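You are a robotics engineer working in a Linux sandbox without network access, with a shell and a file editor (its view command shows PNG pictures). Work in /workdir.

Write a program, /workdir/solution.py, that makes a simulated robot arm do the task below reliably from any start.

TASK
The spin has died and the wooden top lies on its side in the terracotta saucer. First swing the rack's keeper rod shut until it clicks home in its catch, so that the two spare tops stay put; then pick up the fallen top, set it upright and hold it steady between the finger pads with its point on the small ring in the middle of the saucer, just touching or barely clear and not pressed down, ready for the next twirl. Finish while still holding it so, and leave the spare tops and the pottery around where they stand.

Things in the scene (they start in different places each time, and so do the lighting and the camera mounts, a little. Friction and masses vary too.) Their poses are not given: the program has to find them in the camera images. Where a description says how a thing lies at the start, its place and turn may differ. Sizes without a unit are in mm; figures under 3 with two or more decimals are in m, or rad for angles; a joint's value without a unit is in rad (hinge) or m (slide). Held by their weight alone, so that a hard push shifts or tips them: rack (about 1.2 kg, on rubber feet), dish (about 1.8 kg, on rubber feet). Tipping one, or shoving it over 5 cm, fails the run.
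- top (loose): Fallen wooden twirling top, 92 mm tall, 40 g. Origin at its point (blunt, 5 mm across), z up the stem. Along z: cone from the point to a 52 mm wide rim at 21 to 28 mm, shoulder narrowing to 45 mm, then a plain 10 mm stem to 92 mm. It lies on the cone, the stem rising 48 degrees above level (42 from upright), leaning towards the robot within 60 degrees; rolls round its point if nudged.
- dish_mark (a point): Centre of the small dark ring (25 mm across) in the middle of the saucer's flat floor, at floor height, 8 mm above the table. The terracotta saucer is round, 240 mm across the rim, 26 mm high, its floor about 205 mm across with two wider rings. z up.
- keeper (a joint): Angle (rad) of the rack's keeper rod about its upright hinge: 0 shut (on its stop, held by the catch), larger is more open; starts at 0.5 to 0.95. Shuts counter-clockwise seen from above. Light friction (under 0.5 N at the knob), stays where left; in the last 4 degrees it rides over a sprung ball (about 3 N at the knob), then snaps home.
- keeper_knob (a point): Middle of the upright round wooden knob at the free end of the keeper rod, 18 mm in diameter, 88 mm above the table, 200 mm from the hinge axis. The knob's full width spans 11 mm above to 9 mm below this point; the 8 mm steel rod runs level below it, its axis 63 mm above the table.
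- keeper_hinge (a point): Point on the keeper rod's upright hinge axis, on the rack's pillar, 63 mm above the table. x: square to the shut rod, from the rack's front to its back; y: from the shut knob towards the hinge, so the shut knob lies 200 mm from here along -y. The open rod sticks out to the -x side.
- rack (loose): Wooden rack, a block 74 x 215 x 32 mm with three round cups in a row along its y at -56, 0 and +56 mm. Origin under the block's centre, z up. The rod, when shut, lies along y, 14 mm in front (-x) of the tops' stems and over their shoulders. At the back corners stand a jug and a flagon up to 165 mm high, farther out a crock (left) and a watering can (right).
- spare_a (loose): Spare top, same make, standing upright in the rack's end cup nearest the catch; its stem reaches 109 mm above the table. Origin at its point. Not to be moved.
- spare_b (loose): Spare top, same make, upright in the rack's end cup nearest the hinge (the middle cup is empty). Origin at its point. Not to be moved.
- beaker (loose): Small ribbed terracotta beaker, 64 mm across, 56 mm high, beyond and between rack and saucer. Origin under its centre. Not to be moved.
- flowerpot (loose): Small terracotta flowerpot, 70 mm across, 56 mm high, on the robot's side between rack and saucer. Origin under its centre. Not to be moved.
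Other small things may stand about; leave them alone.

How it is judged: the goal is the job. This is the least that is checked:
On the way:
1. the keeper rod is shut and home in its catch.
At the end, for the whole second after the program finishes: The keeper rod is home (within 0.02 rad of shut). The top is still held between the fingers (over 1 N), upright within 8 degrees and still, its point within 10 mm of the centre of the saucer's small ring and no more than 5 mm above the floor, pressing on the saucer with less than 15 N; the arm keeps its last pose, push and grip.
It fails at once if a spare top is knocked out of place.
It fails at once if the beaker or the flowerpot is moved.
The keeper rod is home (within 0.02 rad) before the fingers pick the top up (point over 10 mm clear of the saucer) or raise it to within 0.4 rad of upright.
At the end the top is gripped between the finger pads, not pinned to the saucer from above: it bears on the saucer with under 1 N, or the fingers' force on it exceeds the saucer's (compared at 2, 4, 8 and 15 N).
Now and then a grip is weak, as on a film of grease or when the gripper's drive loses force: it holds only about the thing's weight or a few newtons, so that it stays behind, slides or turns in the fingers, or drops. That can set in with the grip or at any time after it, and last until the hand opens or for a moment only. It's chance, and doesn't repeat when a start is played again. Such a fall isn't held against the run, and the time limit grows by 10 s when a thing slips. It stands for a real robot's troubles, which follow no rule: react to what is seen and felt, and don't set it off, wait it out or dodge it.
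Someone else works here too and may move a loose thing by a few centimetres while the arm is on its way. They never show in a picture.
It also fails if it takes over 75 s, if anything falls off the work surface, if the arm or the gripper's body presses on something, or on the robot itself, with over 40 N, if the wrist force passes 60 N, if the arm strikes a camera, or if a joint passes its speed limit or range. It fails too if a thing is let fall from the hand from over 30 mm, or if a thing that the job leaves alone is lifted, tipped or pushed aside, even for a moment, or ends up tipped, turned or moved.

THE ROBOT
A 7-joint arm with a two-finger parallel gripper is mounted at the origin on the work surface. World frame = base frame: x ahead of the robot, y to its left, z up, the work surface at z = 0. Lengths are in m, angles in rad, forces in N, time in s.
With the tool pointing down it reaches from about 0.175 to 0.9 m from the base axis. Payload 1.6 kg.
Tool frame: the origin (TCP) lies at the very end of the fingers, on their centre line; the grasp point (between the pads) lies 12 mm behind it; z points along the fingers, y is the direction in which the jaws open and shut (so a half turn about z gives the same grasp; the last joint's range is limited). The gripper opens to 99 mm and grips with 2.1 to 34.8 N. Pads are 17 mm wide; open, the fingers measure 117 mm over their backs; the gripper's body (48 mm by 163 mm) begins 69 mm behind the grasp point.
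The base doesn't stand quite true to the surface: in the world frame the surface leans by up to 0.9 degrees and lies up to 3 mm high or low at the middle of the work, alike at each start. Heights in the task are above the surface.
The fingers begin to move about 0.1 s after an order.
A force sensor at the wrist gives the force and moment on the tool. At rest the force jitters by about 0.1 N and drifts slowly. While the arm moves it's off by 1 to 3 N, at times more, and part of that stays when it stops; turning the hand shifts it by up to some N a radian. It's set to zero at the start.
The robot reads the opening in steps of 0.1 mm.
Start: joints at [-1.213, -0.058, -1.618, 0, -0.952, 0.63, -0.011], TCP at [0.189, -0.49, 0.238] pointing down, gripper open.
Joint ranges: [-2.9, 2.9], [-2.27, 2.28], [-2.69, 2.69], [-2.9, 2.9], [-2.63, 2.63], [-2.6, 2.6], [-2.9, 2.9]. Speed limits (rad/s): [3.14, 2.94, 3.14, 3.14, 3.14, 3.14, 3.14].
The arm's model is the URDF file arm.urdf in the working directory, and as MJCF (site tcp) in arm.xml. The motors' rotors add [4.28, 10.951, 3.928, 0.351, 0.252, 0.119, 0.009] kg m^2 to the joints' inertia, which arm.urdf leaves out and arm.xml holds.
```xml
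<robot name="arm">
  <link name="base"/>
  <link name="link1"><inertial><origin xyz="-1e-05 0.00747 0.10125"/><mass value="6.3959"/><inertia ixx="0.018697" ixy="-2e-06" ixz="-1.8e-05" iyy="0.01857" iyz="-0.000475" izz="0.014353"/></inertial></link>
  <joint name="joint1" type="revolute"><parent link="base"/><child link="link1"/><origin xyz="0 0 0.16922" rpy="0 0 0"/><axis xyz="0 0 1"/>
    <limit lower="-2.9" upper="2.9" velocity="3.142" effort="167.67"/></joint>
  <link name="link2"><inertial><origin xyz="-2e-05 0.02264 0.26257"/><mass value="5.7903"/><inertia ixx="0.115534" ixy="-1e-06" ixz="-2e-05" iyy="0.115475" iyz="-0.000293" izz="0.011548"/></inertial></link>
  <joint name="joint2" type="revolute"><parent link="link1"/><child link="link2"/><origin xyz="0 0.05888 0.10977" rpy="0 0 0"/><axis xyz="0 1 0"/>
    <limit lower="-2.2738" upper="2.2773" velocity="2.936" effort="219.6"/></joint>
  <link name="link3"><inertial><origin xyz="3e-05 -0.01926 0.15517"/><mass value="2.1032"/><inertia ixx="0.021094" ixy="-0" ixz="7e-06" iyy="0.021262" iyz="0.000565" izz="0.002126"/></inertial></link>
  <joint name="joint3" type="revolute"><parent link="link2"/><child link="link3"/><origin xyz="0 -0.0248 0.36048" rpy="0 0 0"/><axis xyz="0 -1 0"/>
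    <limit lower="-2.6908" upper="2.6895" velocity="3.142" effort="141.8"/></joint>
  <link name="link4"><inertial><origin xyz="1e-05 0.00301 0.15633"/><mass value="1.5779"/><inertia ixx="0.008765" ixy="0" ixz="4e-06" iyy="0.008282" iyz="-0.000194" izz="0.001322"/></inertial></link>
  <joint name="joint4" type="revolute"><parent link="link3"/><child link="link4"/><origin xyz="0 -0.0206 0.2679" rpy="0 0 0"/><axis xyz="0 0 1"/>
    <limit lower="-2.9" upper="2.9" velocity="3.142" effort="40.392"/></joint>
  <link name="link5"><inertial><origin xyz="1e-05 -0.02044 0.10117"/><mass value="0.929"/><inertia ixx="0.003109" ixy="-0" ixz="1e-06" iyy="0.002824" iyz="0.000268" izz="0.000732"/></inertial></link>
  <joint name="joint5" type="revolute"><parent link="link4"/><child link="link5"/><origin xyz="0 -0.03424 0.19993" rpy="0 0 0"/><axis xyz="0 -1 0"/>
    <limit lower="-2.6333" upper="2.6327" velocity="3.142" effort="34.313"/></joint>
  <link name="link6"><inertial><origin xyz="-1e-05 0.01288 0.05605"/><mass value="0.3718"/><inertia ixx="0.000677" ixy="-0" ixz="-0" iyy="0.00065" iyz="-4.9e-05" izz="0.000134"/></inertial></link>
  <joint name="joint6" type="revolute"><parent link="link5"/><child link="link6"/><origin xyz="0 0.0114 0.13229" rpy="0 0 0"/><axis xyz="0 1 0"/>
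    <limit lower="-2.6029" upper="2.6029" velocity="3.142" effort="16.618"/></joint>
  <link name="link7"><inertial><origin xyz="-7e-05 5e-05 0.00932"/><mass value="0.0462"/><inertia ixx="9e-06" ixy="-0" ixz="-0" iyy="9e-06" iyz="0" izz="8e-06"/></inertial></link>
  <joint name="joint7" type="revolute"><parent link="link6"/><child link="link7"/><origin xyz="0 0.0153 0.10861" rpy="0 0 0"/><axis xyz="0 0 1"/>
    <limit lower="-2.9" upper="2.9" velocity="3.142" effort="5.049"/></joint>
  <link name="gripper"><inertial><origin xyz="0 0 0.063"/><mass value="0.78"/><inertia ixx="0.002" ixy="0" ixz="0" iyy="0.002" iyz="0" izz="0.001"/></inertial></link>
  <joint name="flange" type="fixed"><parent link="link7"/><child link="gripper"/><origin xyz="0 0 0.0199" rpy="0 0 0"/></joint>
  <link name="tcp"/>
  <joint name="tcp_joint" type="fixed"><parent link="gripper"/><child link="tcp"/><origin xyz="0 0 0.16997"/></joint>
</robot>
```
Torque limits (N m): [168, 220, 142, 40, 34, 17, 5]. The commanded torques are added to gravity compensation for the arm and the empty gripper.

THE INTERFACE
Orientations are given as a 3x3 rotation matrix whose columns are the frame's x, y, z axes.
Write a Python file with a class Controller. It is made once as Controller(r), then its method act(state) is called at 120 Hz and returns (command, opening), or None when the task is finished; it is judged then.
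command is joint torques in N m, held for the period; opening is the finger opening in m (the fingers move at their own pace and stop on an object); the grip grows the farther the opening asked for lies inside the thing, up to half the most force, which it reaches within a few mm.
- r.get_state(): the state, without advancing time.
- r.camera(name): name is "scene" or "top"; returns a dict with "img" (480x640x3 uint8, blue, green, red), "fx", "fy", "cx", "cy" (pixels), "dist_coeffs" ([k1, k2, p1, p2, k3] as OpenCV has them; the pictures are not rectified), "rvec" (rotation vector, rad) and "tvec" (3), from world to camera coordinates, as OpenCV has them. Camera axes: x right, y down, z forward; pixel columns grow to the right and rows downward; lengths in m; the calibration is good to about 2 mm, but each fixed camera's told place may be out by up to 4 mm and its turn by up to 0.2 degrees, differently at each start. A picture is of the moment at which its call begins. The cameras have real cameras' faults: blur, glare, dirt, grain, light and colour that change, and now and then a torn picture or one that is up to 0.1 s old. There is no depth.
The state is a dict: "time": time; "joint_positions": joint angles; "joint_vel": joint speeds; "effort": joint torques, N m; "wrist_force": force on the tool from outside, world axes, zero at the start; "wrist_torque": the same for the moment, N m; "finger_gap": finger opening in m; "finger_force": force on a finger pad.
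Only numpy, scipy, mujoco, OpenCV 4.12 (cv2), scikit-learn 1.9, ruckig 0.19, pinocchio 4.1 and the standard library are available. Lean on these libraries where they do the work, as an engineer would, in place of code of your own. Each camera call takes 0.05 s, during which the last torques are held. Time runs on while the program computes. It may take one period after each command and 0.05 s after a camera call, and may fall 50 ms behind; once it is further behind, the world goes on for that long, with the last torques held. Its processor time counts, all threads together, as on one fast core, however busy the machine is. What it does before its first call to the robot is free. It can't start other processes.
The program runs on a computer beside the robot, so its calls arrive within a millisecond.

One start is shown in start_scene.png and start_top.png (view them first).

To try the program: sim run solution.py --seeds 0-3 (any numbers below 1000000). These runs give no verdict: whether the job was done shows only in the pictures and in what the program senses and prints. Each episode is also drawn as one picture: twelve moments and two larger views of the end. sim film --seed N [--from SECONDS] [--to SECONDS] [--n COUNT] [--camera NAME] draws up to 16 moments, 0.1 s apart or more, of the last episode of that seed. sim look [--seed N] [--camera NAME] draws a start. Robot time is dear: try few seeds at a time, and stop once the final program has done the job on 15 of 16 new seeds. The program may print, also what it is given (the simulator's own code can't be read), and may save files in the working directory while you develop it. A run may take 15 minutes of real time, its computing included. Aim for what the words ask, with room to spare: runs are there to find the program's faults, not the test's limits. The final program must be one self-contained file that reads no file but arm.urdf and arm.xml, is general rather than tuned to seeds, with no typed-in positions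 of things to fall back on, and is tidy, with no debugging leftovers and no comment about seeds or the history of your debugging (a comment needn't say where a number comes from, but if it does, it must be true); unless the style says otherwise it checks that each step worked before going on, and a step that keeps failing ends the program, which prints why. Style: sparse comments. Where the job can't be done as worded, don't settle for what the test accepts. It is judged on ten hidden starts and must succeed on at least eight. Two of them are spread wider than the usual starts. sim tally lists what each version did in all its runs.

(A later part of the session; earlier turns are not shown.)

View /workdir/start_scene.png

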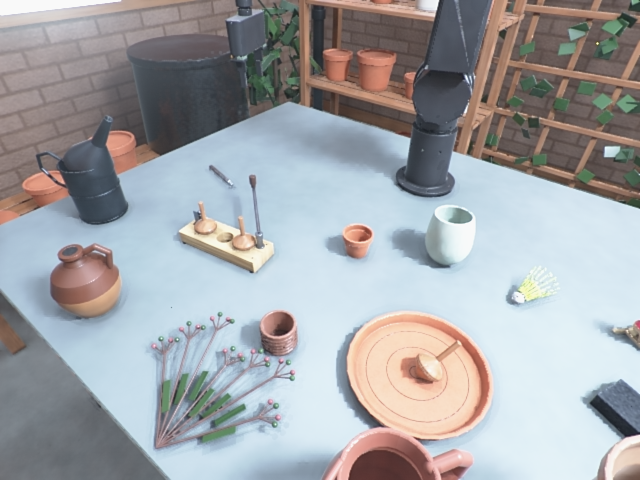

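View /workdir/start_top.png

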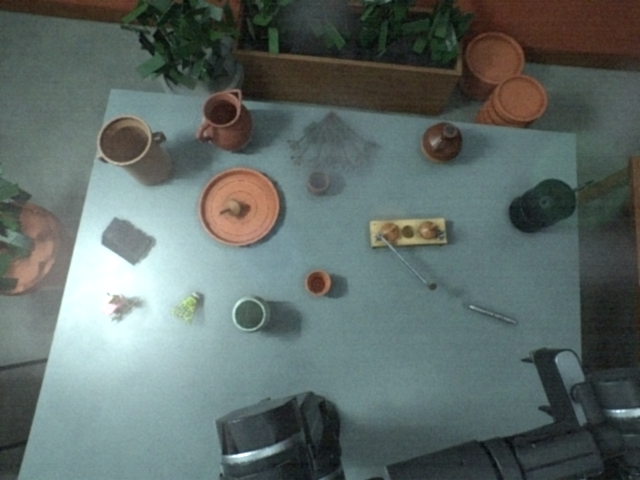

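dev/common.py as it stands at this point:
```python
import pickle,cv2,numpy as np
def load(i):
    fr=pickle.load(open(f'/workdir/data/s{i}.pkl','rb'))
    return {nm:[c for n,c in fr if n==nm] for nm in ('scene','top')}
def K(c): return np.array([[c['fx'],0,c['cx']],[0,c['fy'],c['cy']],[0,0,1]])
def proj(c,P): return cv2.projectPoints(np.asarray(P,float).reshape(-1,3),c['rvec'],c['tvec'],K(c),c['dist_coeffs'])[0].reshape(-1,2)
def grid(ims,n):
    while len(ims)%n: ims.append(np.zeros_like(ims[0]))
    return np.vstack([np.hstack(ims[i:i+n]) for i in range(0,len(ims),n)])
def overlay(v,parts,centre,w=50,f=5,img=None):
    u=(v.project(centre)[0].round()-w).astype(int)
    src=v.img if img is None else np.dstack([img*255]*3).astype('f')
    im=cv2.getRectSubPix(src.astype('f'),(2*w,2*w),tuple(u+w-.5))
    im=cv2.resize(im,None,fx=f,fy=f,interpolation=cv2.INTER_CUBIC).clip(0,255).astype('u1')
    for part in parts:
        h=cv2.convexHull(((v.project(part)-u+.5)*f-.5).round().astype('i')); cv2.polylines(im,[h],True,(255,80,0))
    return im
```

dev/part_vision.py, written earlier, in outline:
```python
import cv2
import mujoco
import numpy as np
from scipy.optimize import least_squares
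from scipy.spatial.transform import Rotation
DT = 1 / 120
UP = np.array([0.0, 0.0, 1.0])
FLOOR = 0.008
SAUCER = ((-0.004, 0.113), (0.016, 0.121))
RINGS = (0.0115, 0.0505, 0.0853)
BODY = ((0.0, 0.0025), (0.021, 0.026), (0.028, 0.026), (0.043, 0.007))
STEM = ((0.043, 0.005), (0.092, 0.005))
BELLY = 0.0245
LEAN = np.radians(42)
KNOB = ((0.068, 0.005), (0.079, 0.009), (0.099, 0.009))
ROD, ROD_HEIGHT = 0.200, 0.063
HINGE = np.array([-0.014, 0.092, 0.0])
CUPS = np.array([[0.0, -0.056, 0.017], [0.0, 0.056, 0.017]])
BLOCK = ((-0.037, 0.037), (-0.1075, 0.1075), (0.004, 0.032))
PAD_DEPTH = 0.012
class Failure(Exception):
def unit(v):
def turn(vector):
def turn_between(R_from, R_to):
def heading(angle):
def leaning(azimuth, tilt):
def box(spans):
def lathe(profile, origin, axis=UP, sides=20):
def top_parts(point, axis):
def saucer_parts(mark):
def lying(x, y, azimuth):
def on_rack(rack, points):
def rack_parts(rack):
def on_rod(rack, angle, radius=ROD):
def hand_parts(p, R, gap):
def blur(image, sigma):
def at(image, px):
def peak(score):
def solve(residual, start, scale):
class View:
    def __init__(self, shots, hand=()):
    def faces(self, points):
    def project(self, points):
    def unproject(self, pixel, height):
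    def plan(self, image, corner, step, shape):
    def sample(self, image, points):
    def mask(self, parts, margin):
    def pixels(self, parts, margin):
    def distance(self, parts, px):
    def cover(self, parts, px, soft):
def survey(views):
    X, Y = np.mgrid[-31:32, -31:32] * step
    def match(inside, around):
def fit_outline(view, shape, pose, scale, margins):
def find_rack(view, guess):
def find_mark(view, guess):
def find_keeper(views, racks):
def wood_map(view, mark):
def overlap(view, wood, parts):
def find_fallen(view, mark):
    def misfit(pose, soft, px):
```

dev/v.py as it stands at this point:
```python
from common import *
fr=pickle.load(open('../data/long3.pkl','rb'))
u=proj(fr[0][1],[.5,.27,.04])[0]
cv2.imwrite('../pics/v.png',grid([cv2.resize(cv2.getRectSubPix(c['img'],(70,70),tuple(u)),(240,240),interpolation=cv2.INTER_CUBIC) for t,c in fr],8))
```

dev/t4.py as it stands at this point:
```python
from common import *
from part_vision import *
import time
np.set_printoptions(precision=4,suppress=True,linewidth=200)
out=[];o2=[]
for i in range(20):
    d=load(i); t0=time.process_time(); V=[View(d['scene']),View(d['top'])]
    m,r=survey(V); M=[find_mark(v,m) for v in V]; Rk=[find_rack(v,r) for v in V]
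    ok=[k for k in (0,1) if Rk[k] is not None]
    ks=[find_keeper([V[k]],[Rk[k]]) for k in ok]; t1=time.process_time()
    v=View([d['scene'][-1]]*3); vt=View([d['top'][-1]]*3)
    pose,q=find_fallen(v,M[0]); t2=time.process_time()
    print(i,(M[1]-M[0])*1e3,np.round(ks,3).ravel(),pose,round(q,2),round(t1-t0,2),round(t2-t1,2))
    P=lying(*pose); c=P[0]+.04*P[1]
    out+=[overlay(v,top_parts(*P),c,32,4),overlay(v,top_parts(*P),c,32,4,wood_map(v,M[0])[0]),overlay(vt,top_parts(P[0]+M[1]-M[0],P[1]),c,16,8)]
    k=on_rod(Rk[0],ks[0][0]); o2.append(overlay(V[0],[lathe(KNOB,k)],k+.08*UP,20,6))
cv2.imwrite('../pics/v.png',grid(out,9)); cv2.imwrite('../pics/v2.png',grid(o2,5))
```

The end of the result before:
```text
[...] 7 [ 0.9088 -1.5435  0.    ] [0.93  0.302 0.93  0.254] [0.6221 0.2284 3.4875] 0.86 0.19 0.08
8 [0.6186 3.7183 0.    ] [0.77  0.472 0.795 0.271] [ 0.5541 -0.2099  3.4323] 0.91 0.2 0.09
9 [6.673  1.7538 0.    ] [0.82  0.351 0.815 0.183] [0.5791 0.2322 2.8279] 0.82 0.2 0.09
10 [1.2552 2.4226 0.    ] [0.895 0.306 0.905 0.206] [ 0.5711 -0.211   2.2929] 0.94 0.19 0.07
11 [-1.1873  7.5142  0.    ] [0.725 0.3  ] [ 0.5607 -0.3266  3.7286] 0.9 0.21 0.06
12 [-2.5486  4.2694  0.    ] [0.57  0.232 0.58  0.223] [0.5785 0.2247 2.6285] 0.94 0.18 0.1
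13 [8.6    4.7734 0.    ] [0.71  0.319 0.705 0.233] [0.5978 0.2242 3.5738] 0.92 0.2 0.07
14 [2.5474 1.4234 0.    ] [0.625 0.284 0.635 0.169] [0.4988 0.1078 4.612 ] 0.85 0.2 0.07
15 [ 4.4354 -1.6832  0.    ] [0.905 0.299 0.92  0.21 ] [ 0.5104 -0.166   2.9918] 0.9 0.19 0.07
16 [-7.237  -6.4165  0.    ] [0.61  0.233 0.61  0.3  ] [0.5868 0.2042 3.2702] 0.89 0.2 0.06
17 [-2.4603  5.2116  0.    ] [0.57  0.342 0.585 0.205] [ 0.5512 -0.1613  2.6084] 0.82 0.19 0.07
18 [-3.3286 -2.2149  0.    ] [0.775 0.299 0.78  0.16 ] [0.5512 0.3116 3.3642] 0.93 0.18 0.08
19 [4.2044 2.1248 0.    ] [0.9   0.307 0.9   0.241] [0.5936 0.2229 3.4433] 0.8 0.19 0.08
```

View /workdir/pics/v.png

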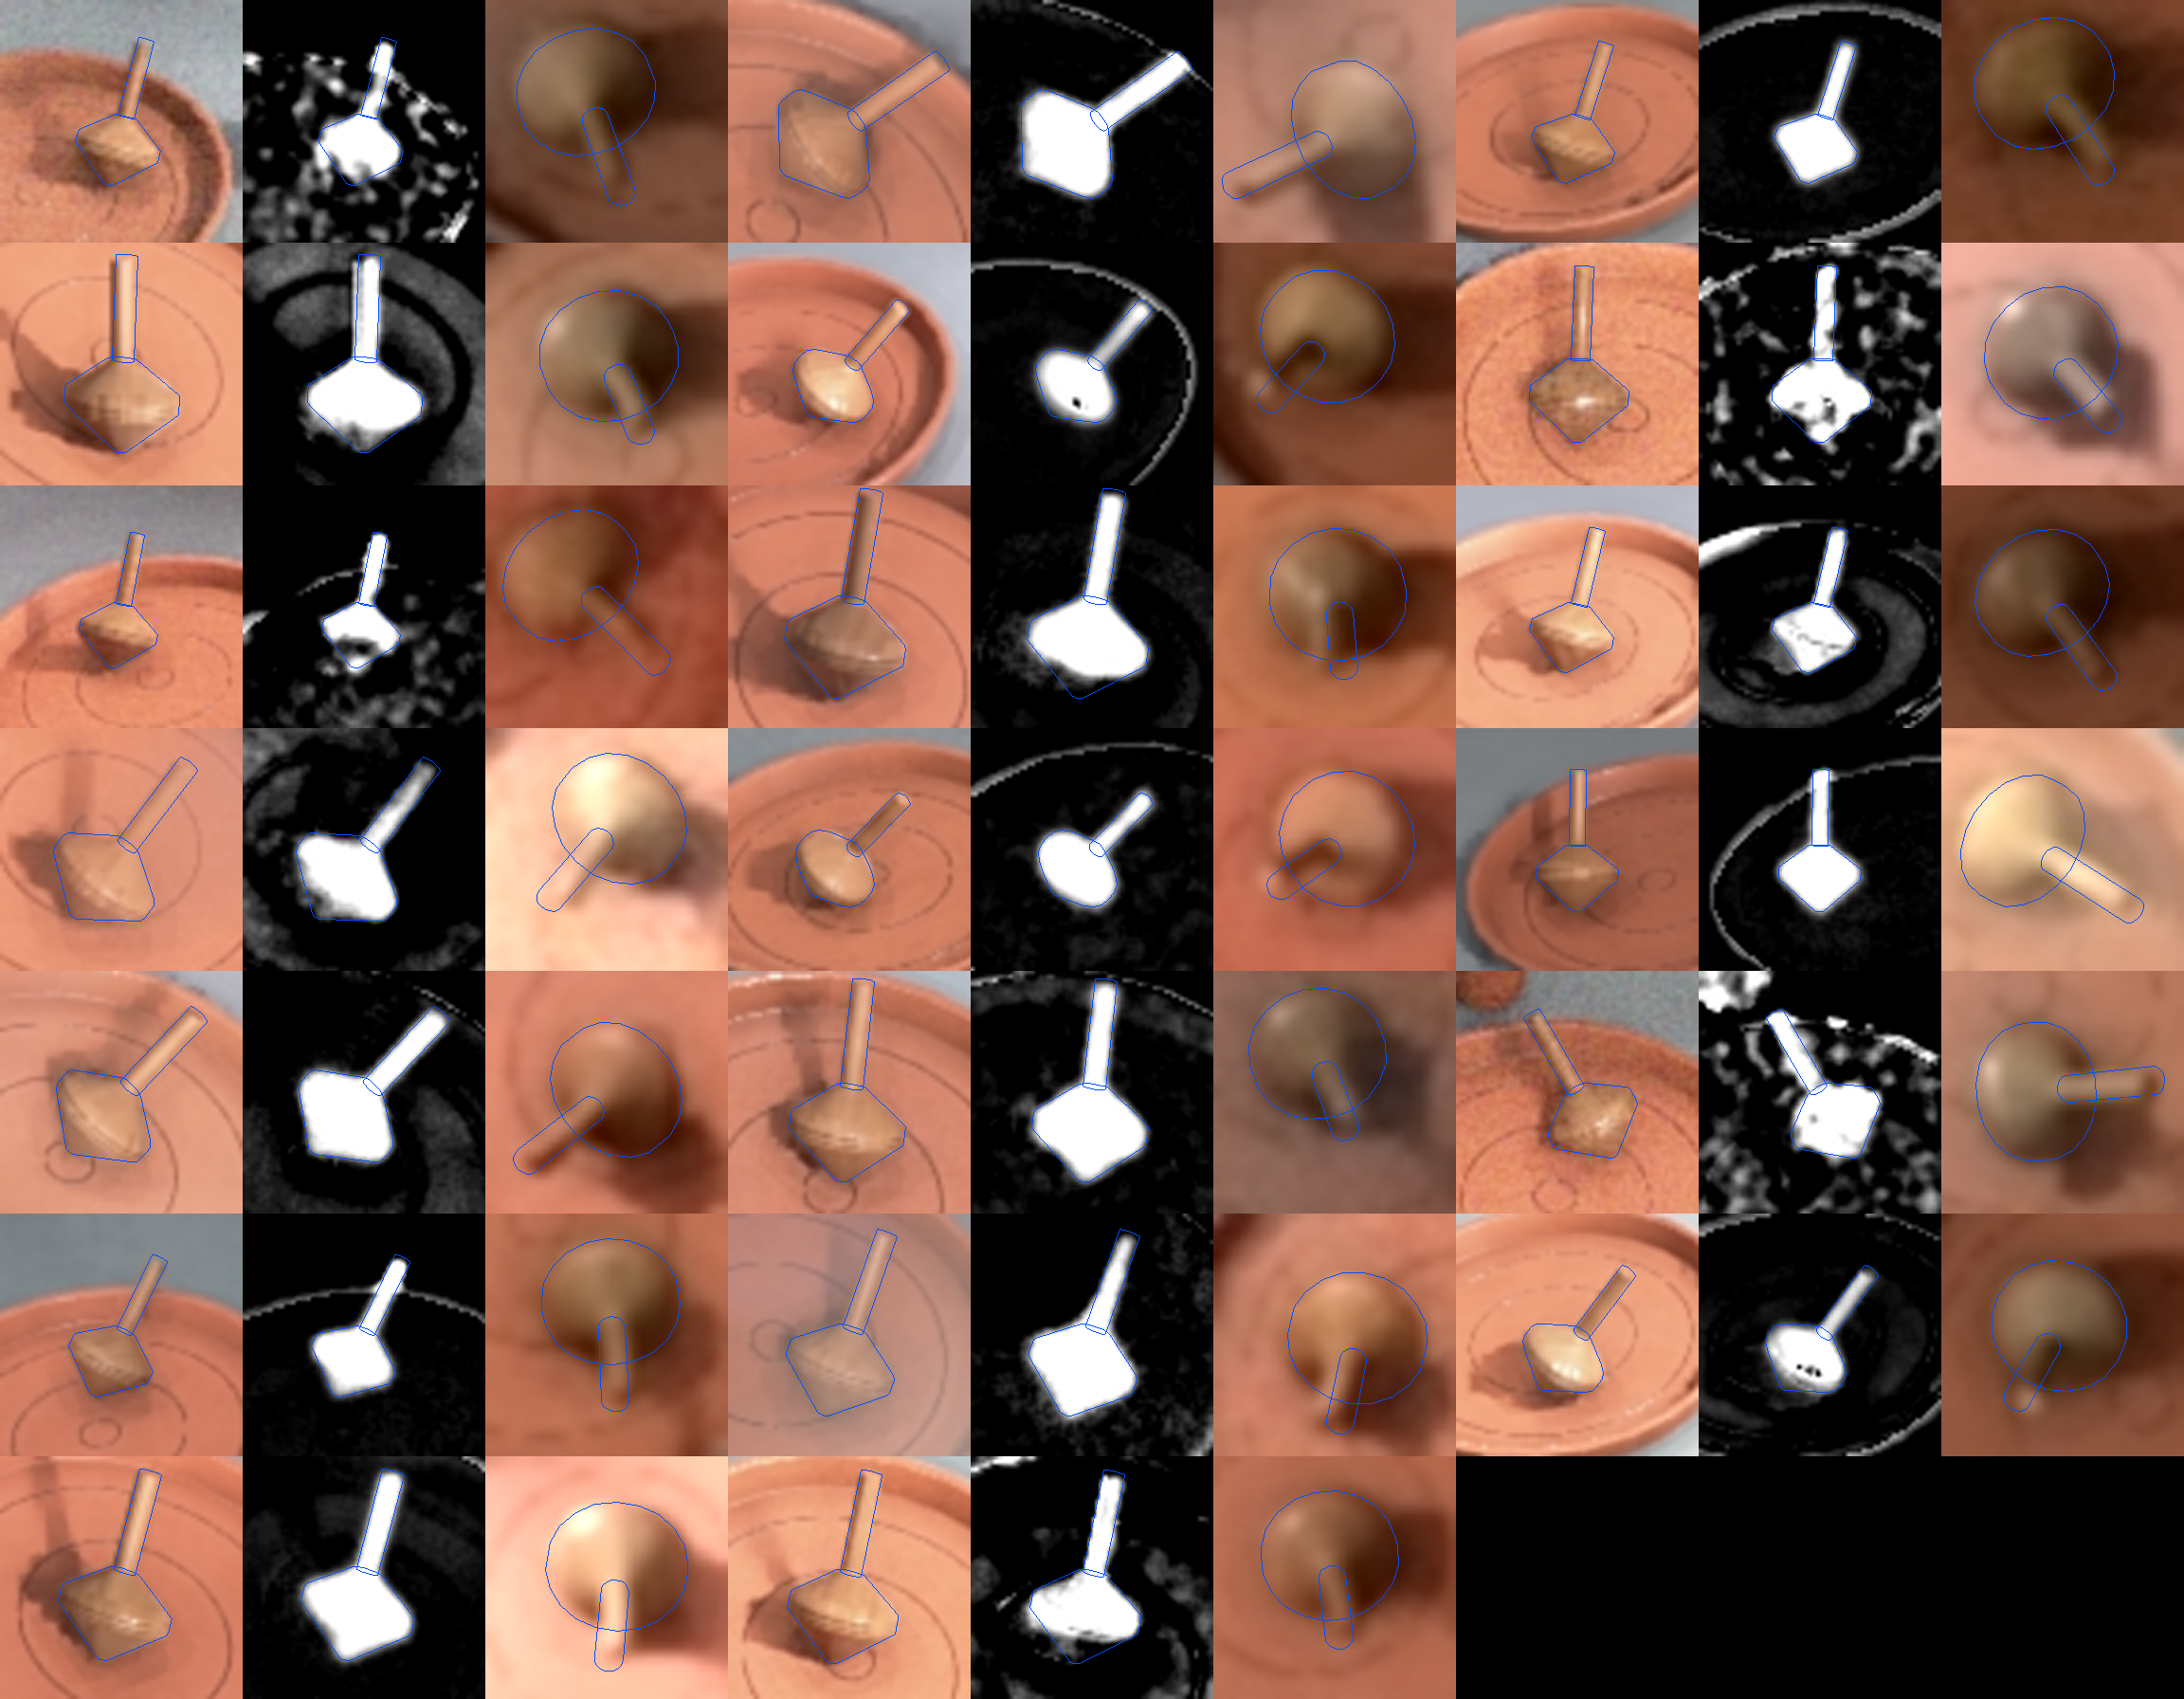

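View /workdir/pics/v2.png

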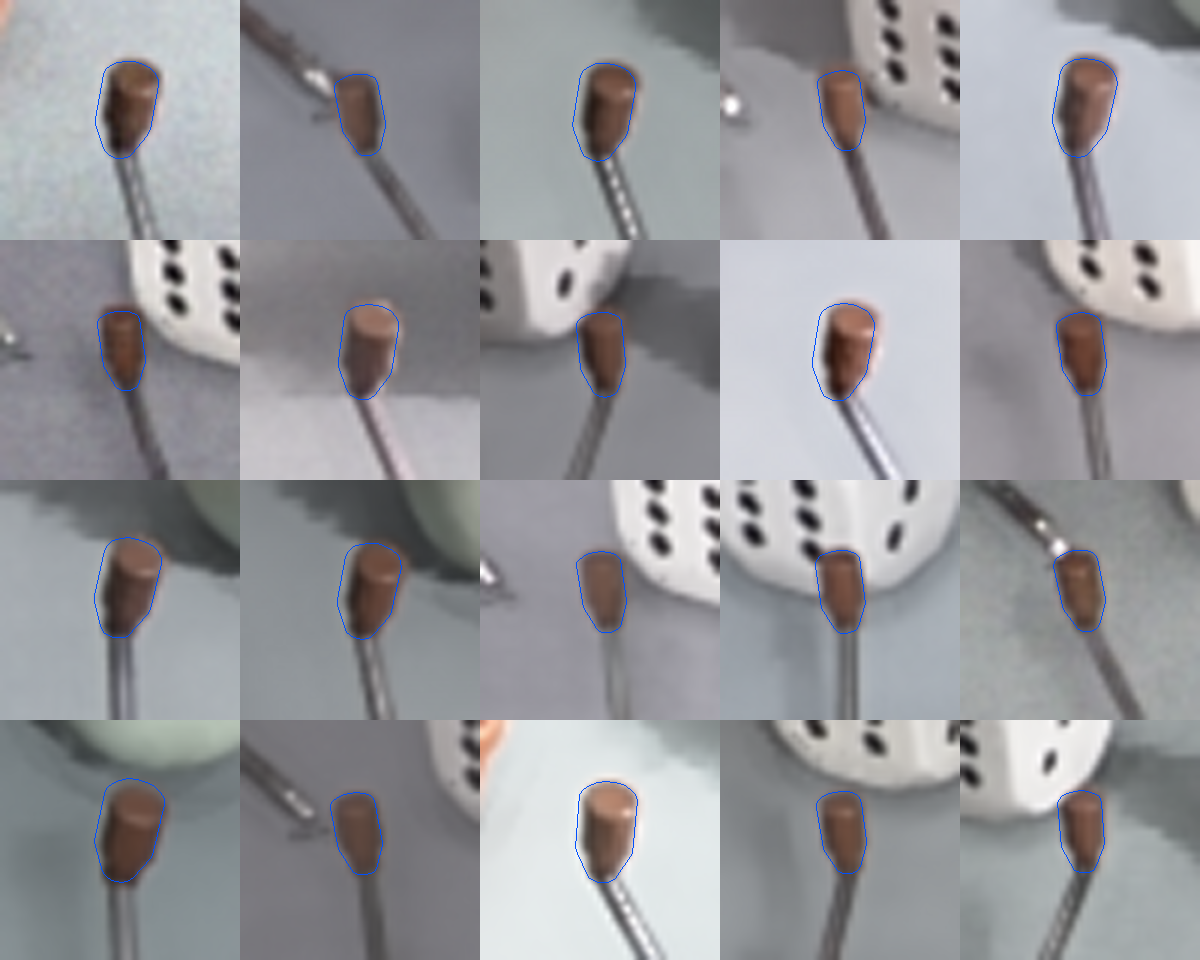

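```bash
cd /workdir/dev; cat > t5.py <<'E'
from common import *
from part_vision import *
def tri(V,px):
    A=0;b=0
    for v,p in zip(V,px):
        r=unit(v.unproject(p,0)-v.eye); M=np.eye(3)-np.outer(r,r); A=A+M;b=b+M@v.eye
    return np.linalg.solve(A,b).round(3)
d=load(1);V=[View(d['scene']),View(d['top'])]
print('cup rim',tri(V,[(453,202),(241,315)]),'pot rim',tri(V,[(347,235),(304,257)]))
d=load(2);V=[View(d['scene']),View(d['top'])]
print('cup rim',tri(V,[(445,211),(255,311)]))
d=load(3);V=[View(d['scene']),View(d['top'])]
print('die',tri(V,[(275,157),(446,311)]))
d=load(7);V=[View(d['scene']),View(d['top'])]
print('jug',V[1].unproject((219,94),.165),'cup',tri(V,[(454,202),(247,308)]))
E
python3 t5.py
```

```text
cup rim [0.28  0.183 0.113] pot rim [0.442 0.026 0.053]
cup rim [0.282 0.183 0.124]
die [ 0.27  -0.349  0.087]
jug [0.8364713  0.33319167 0.165     ] cup [0.277 0.18  0.116]
```

```bash
cd /workdir; cat > dev/part_arm.py <<'E'


# ---------------------------------------------------------------- motion

class Arm:
    """Straight-line tool moves under computed-torque control. The moves are generators of commands."""

    OMEGA = 28.0
    FRICTION = np.zeros(7)

    def __init__(self):
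        self.model = mujoco.MjModel.from_xml_path("arm.xml")
        self.model.opt.gravity[:] = 0
        self.data = mujoco.MjData(self.model)
        self.state = self.q = self.posture = self.p = self.R = self.force = None
        self.qd, self.integral = np.zeros(7), np.zeros(7)
        self.opening = 0.099

    def sense(self, state):
        self.state = state
        if self.q is None:
            self.q, self.force = np.array(state["joint_positions"]), np.zeros(3)
            self.posture = self.q.copy()
            self.p, self.R = self.pose()
        self.force = self.force + 0.3 * (state["wrist_force"] - self.force)

    def pose(self, q=None):
        self.data.qpos[:] = self.state["joint_positions"] if q is None else q
        mujoco.mj_kinematics(self.model, self.data)
        return self.data.site_xpos[0].copy(), self.data.site_xmat[0].reshape(3, 3).copy()

    def inverse(self, q, p, R, steps=2):
        J = np.zeros((6, 7))
        for _ in range(steps):
            here, facing = self.pose(q)
            mujoco.mj_comPos(self.model, self.data)
            mujoco.mj_jacSite(self.model, self.data, J[:3], J[3:], 0)
            error = np.concatenate([p - here, turn_between(facing, R)])
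            pinv = J.T @ np.linalg.inv(J @ J.T + 1e-5 * np.eye(6))
            pull = (self.posture - q) * (0, 0, 0, 0, 1, 1, 0) * min(np.linalg.norm(error), 0.1)
            q = q + pinv @ (error - J @ pull) + pull
        return q

    def track(self, q):
        if np.any(abs(q) > self.model.jnt_range[:, 1] - 0.05) or abs(q - self.q).max() > 2.7 * DT:
            raise Failure("the move is beyond the arm's joints")
        qd = (q - self.q) / DT
        qdd = np.clip((qd - self.qd) / DT, -15, 15)
        error = self.q - self.state["joint_positions"]
        self.integral = np.clip(self.integral + 0.2 * self.OMEGA ** 3 * error * DT, -20, 20)
        self.data.qpos[:], self.data.qvel[:] = self.state["joint_positions"], qd
        self.data.qacc[:] = (qdd + self.OMEGA ** 2 * error + self.integral
                             + 1.6 * self.OMEGA * (self.qd - self.state["joint_vel"]))
        mujoco.mj_inverse(self.model, self.data)
        self.q, self.qd = q, qd
        return self.data.qfrc_inverse + self.FRICTION * np.tanh(qd / 0.01), self.opening

    def hold(self, seconds):
        """Keep still; returns the mean wrist force over the later half."""
        forces = []
        for _ in range(round(seconds / DT)):
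            yield self.track(self.q)
            forces.append(self.state["wrist_force"])
        return np.mean(forces[len(forces) // 2:], 0)

    def rest(self):
        """Leave the arm to gravity compensation and joint friction, so that it stands while the program thinks."""
        yield from self.hold(0.2)
        yield np.zeros(7), self.opening

    def follow(self, path, seconds, stop=None, ramp=0.5):
        """Follow path(0..1) -> (p, R), easing over the share `ramp` at both ends. True if stop() cut it short."""
        n = max(round(seconds / DT), 12)
        t = (np.arange(n) + 0.5) / n
        progress = np.cumsum(np.sin(np.pi / 2 * np.minimum(np.minimum(t, 1 - t) / ramp, 1)) ** 2)
        for s in progress / progress[-1]:
            self.p, self.R = path(s)
            yield self.track(self.inverse(self.q, self.p, self.R))
            if stop and stop():
                while abs(self.qd).max() > 0.02:
                    yield self.track(self.q + DT * self.qd * max(0, 1 - 6 * DT / abs(self.qd).max()))
                self.p, self.R = self.pose(self.q)
                return True
        return False

    def move(self, p, R=None, speed=0.25, stop=None, ramp=0.5):
        p0, R0 = self.p, self.R
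        twist = turn_between(R0, R0 if R is None else R)
        length, angle = np.linalg.norm(p - p0), np.linalg.norm(twist)
        seconds = max(length / speed, angle / 0.9, np.sqrt(length / 0.2), np.sqrt(angle / 1.2), 0.25)
        return (yield from self.follow(lambda s: (p0 + s * (p - p0), turn(s * twist) @ R0), seconds, stop, ramp))

    def pushed(self, limit):
        """A stop condition: the wrist force has changed by more than the limit."""
        zero = self.force
        return lambda: np.linalg.norm(self.force - zero) > limit

    def fingers(self, opening, speed):
        while self.opening != opening:
            self.opening = float(np.clip(opening, self.opening - speed * DT, self.opening + speed * DT))
            yield self.track(self.q)
        yield from self.hold(0.3)


def pointing_down(yaw):
    return np.column_stack([heading(yaw), heading(yaw - np.pi / 2), -UP])
E
cat > dev/task0.py <<'E'

import pickle
class Controller:
    def __init__(self, r):
        self.r=r; self.arm=Arm(); self.job=self.run(); self.log=[]; self.pics=[]
    def act(self, st):
        self.arm.sense(st)
        try: c=next(self.job,None)
        except Failure as e: print('fail',e); c=None
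        if c is None:
            pickle.dump((self.log,self.pics),open('/workdir/data/exp.pkl','wb')); return None
        self.log.append(np.r_[st['time'],st['joint_positions'],st['joint_vel'],self.arm.q,c[0],st['wrist_force'],self.arm.pose()[0],self.arm.p,st['finger_gap'],st['finger_force']])
        return c
    def look(self,names,n=3):
        yield from self.arm.rest()
        sh=[[self.r.camera(k) for _ in range(n)] for k in names]
        self.pics.append((sh,self.arm.pose(),self.arm.state['finger_gap']))
        return [View(s) for s in sh]
    def run(self):
        a=self.arm; print(a.R.round(2))
        V=yield from self.look(('scene','top'))
        m,r=survey(V); Rk=[find_rack(v,r) for v in V]
        off=true_offset(V,[np.append(k[:2],.035) for k in Rk]); ang,_=find_keeper(V,Rk); rack=Rk[0]
        print(off,ang,rack)
        def pose(t,z=.077):
            tan=heading(rack[2]-t)
            return on_rod(rack,t)+off+z*UP-.0175*tan, pointing_down(rack[2]-t+flip)
        flip=0 if a.R[:,0]@heading(rack[2]-ang)>0 else np.pi
        a.opening=0.001
        yield from a.move(*pose(ang+.08,.15))
        yield from self.look(('scene','top'))
        yield from a.move(*pose(ang+.08),speed=.08)
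        yield from a.follow(lambda s:pose(ang+.08+s*(.12-ang-.08)),2.0)
        yield from self.look(('scene','top'))
        z=yield from a.hold(.4); print('creep',a.state['time'])
        yield from a.follow(lambda s:pose(.12-.15*s),3.5,stop=a.pushed(4.3),ramp=.05)
        print('end',a.state['time'], a.p-pose(0)[0])
        yield from a.move(*pose(.1))
        yield from a.move(*pose(.1,.16))
        yield from self.look(('scene','top'))
        yield from a.hold(.2)
E
cat dev/part_vision.py dev/part_arm.py dev/task0.py > dev/run.py; sim run dev/run.py --seeds 8; sim tally | tail -3; python3 -c "import matplotlib; print(matplotlib.__version__)"
```

```text
seed 8: ran (13.63 s, 0.14 s of it while the program computed)
  peaks (forces smoothed over 0.04 s; joint_speed as a share of its limit): {'wrist_N': 4.46, 'joint_speed': 0.47}
  printed:
    [[-0.36  0.93 -0.  ]
     [ 0.93  0.36  0.  ]
     [ 0.    0.   -1.  ]]
    [-0.00322331 -0.0032256  -0.00198345] 0.7749999999999997 [0.59057131 0.22848313 0.12242386]
    creep 7.825
    end 10.6583 [ 7.01441798e-04  2.58909296e-05 -1.33296152e-13]
seed 8 drawn, picture: /workdir/pics/film_22_8.png
1 run
version 3, dev/probe2.py: 1 runs, on seeds 3; peak wrist force 0 N, highest fall 0 mm, largest shift of a thing to be left alone 0 mm
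version 4, dev/run.py: 1 runs, on seeds 8; peak wrist force 4 N, highest fall 0 mm, largest shift of a thing to be left alone 0 mm
The program as it stands hasn't run.
Traceback (most recent call last):
  File "<string>", line 1, in <module>
    import matplotlib; print(matplotlib.__version__)
    ^^^^^^^^^^^^^^^^^
ModuleNotFoundError: No module named 'matplotlib'
```

```bash
cd /workdir/dev; cat >> common.py <<'E'
def plot(t,panels,w=1600,h=220):
    ims=[];cols=[(0,0,220),(0,160,0),(220,0,0),(0,160,200),(200,0,200),(200,200,0),(0,0,0)]
    for name,Y in panels:
        Y=np.asarray(Y).reshape(len(t),-1); im=np.full((h,w,3),255,'u1'); lo,hi=Y.min(),Y.max()+1e-9
        X=(t-t[0])/(t[-1]-t[0])*(w-1); fy=lambda y:(hi-y)/(hi-lo)*(h-20)+15
        for s in np.arange(np.ceil(t[0]),t[-1]):
            x=int((s-t[0])/(t[-1]-t[0])*w); cv2.line(im,(x,0),(x,h),(225,225,225)); cv2.putText(im,'%d'%s,(x,h-2),0,.35,(0,0,0))
        cv2.line(im,(0,int(fy(0))),(w,int(fy(0))),(180,180,180))
        for k in range(Y.shape[1]): cv2.polylines(im,[np.c_[X,fy(Y[:,k])].astype('i')],False,cols[k%7])
        cv2.putText(im,'%s [%.3g, %.3g]'%(name,lo,hi),(5,12),0,.5,(0,0,0)); ims.append(im)
    return np.vstack(ims)
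E
cat > p1.py <<'E'
from common import *
from part_vision import *
log,pics=pickle.load(open('../data/exp.pkl','rb')); L=np.array(log); t=L[:,0]
q,v,qr,u,F,p,pr=L[:,1:8],L[:,8:15],L[:,15:22],L[:,22:29],L[:,29:32],L[:,32:35],L[:,35:38]
cv2.imwrite('../pics/v.png',plot(t,[('qerr',(qr-q)*1e3),('v',v),('u',u[:,:3]),('u',u[:,3:]),('F',F),('perr',(pr-p)*1e3)]))
for j in range(7):
    m=abs(v[:,j])>.02
    if m.sum()>20:
        print(j,np.linalg.lstsq(np.c_[np.sign(v[m,j]),v[m,j],np.gradient(np.gradient(qr[:,j]))[m]*14400],u[m,j],rcond=None)[0].round(3))
out=[]
for sh,(p,R),g in pics[1:]:
    for s in sh:
        vw=View(s); out.append(overlay(vw,hand_parts(p,R,g),p+.04*UP,80,4))
cv2.imwrite('../pics/v2.png',grid(out[::2]+out[1::2],3))
E
python3 p1.py
```

View /workdir/pics/v.png

View /workdir/pics/v2.png

```text
0 [2.027 1.171 4.781]
1 [ 1.513  2.139 12.405]
2 [1.374 1.358 4.559]
4 [ 0.382 -0.026  0.314]
5 [0.136 0.433 0.114]
6 [0.058 0.149 0.012]
```

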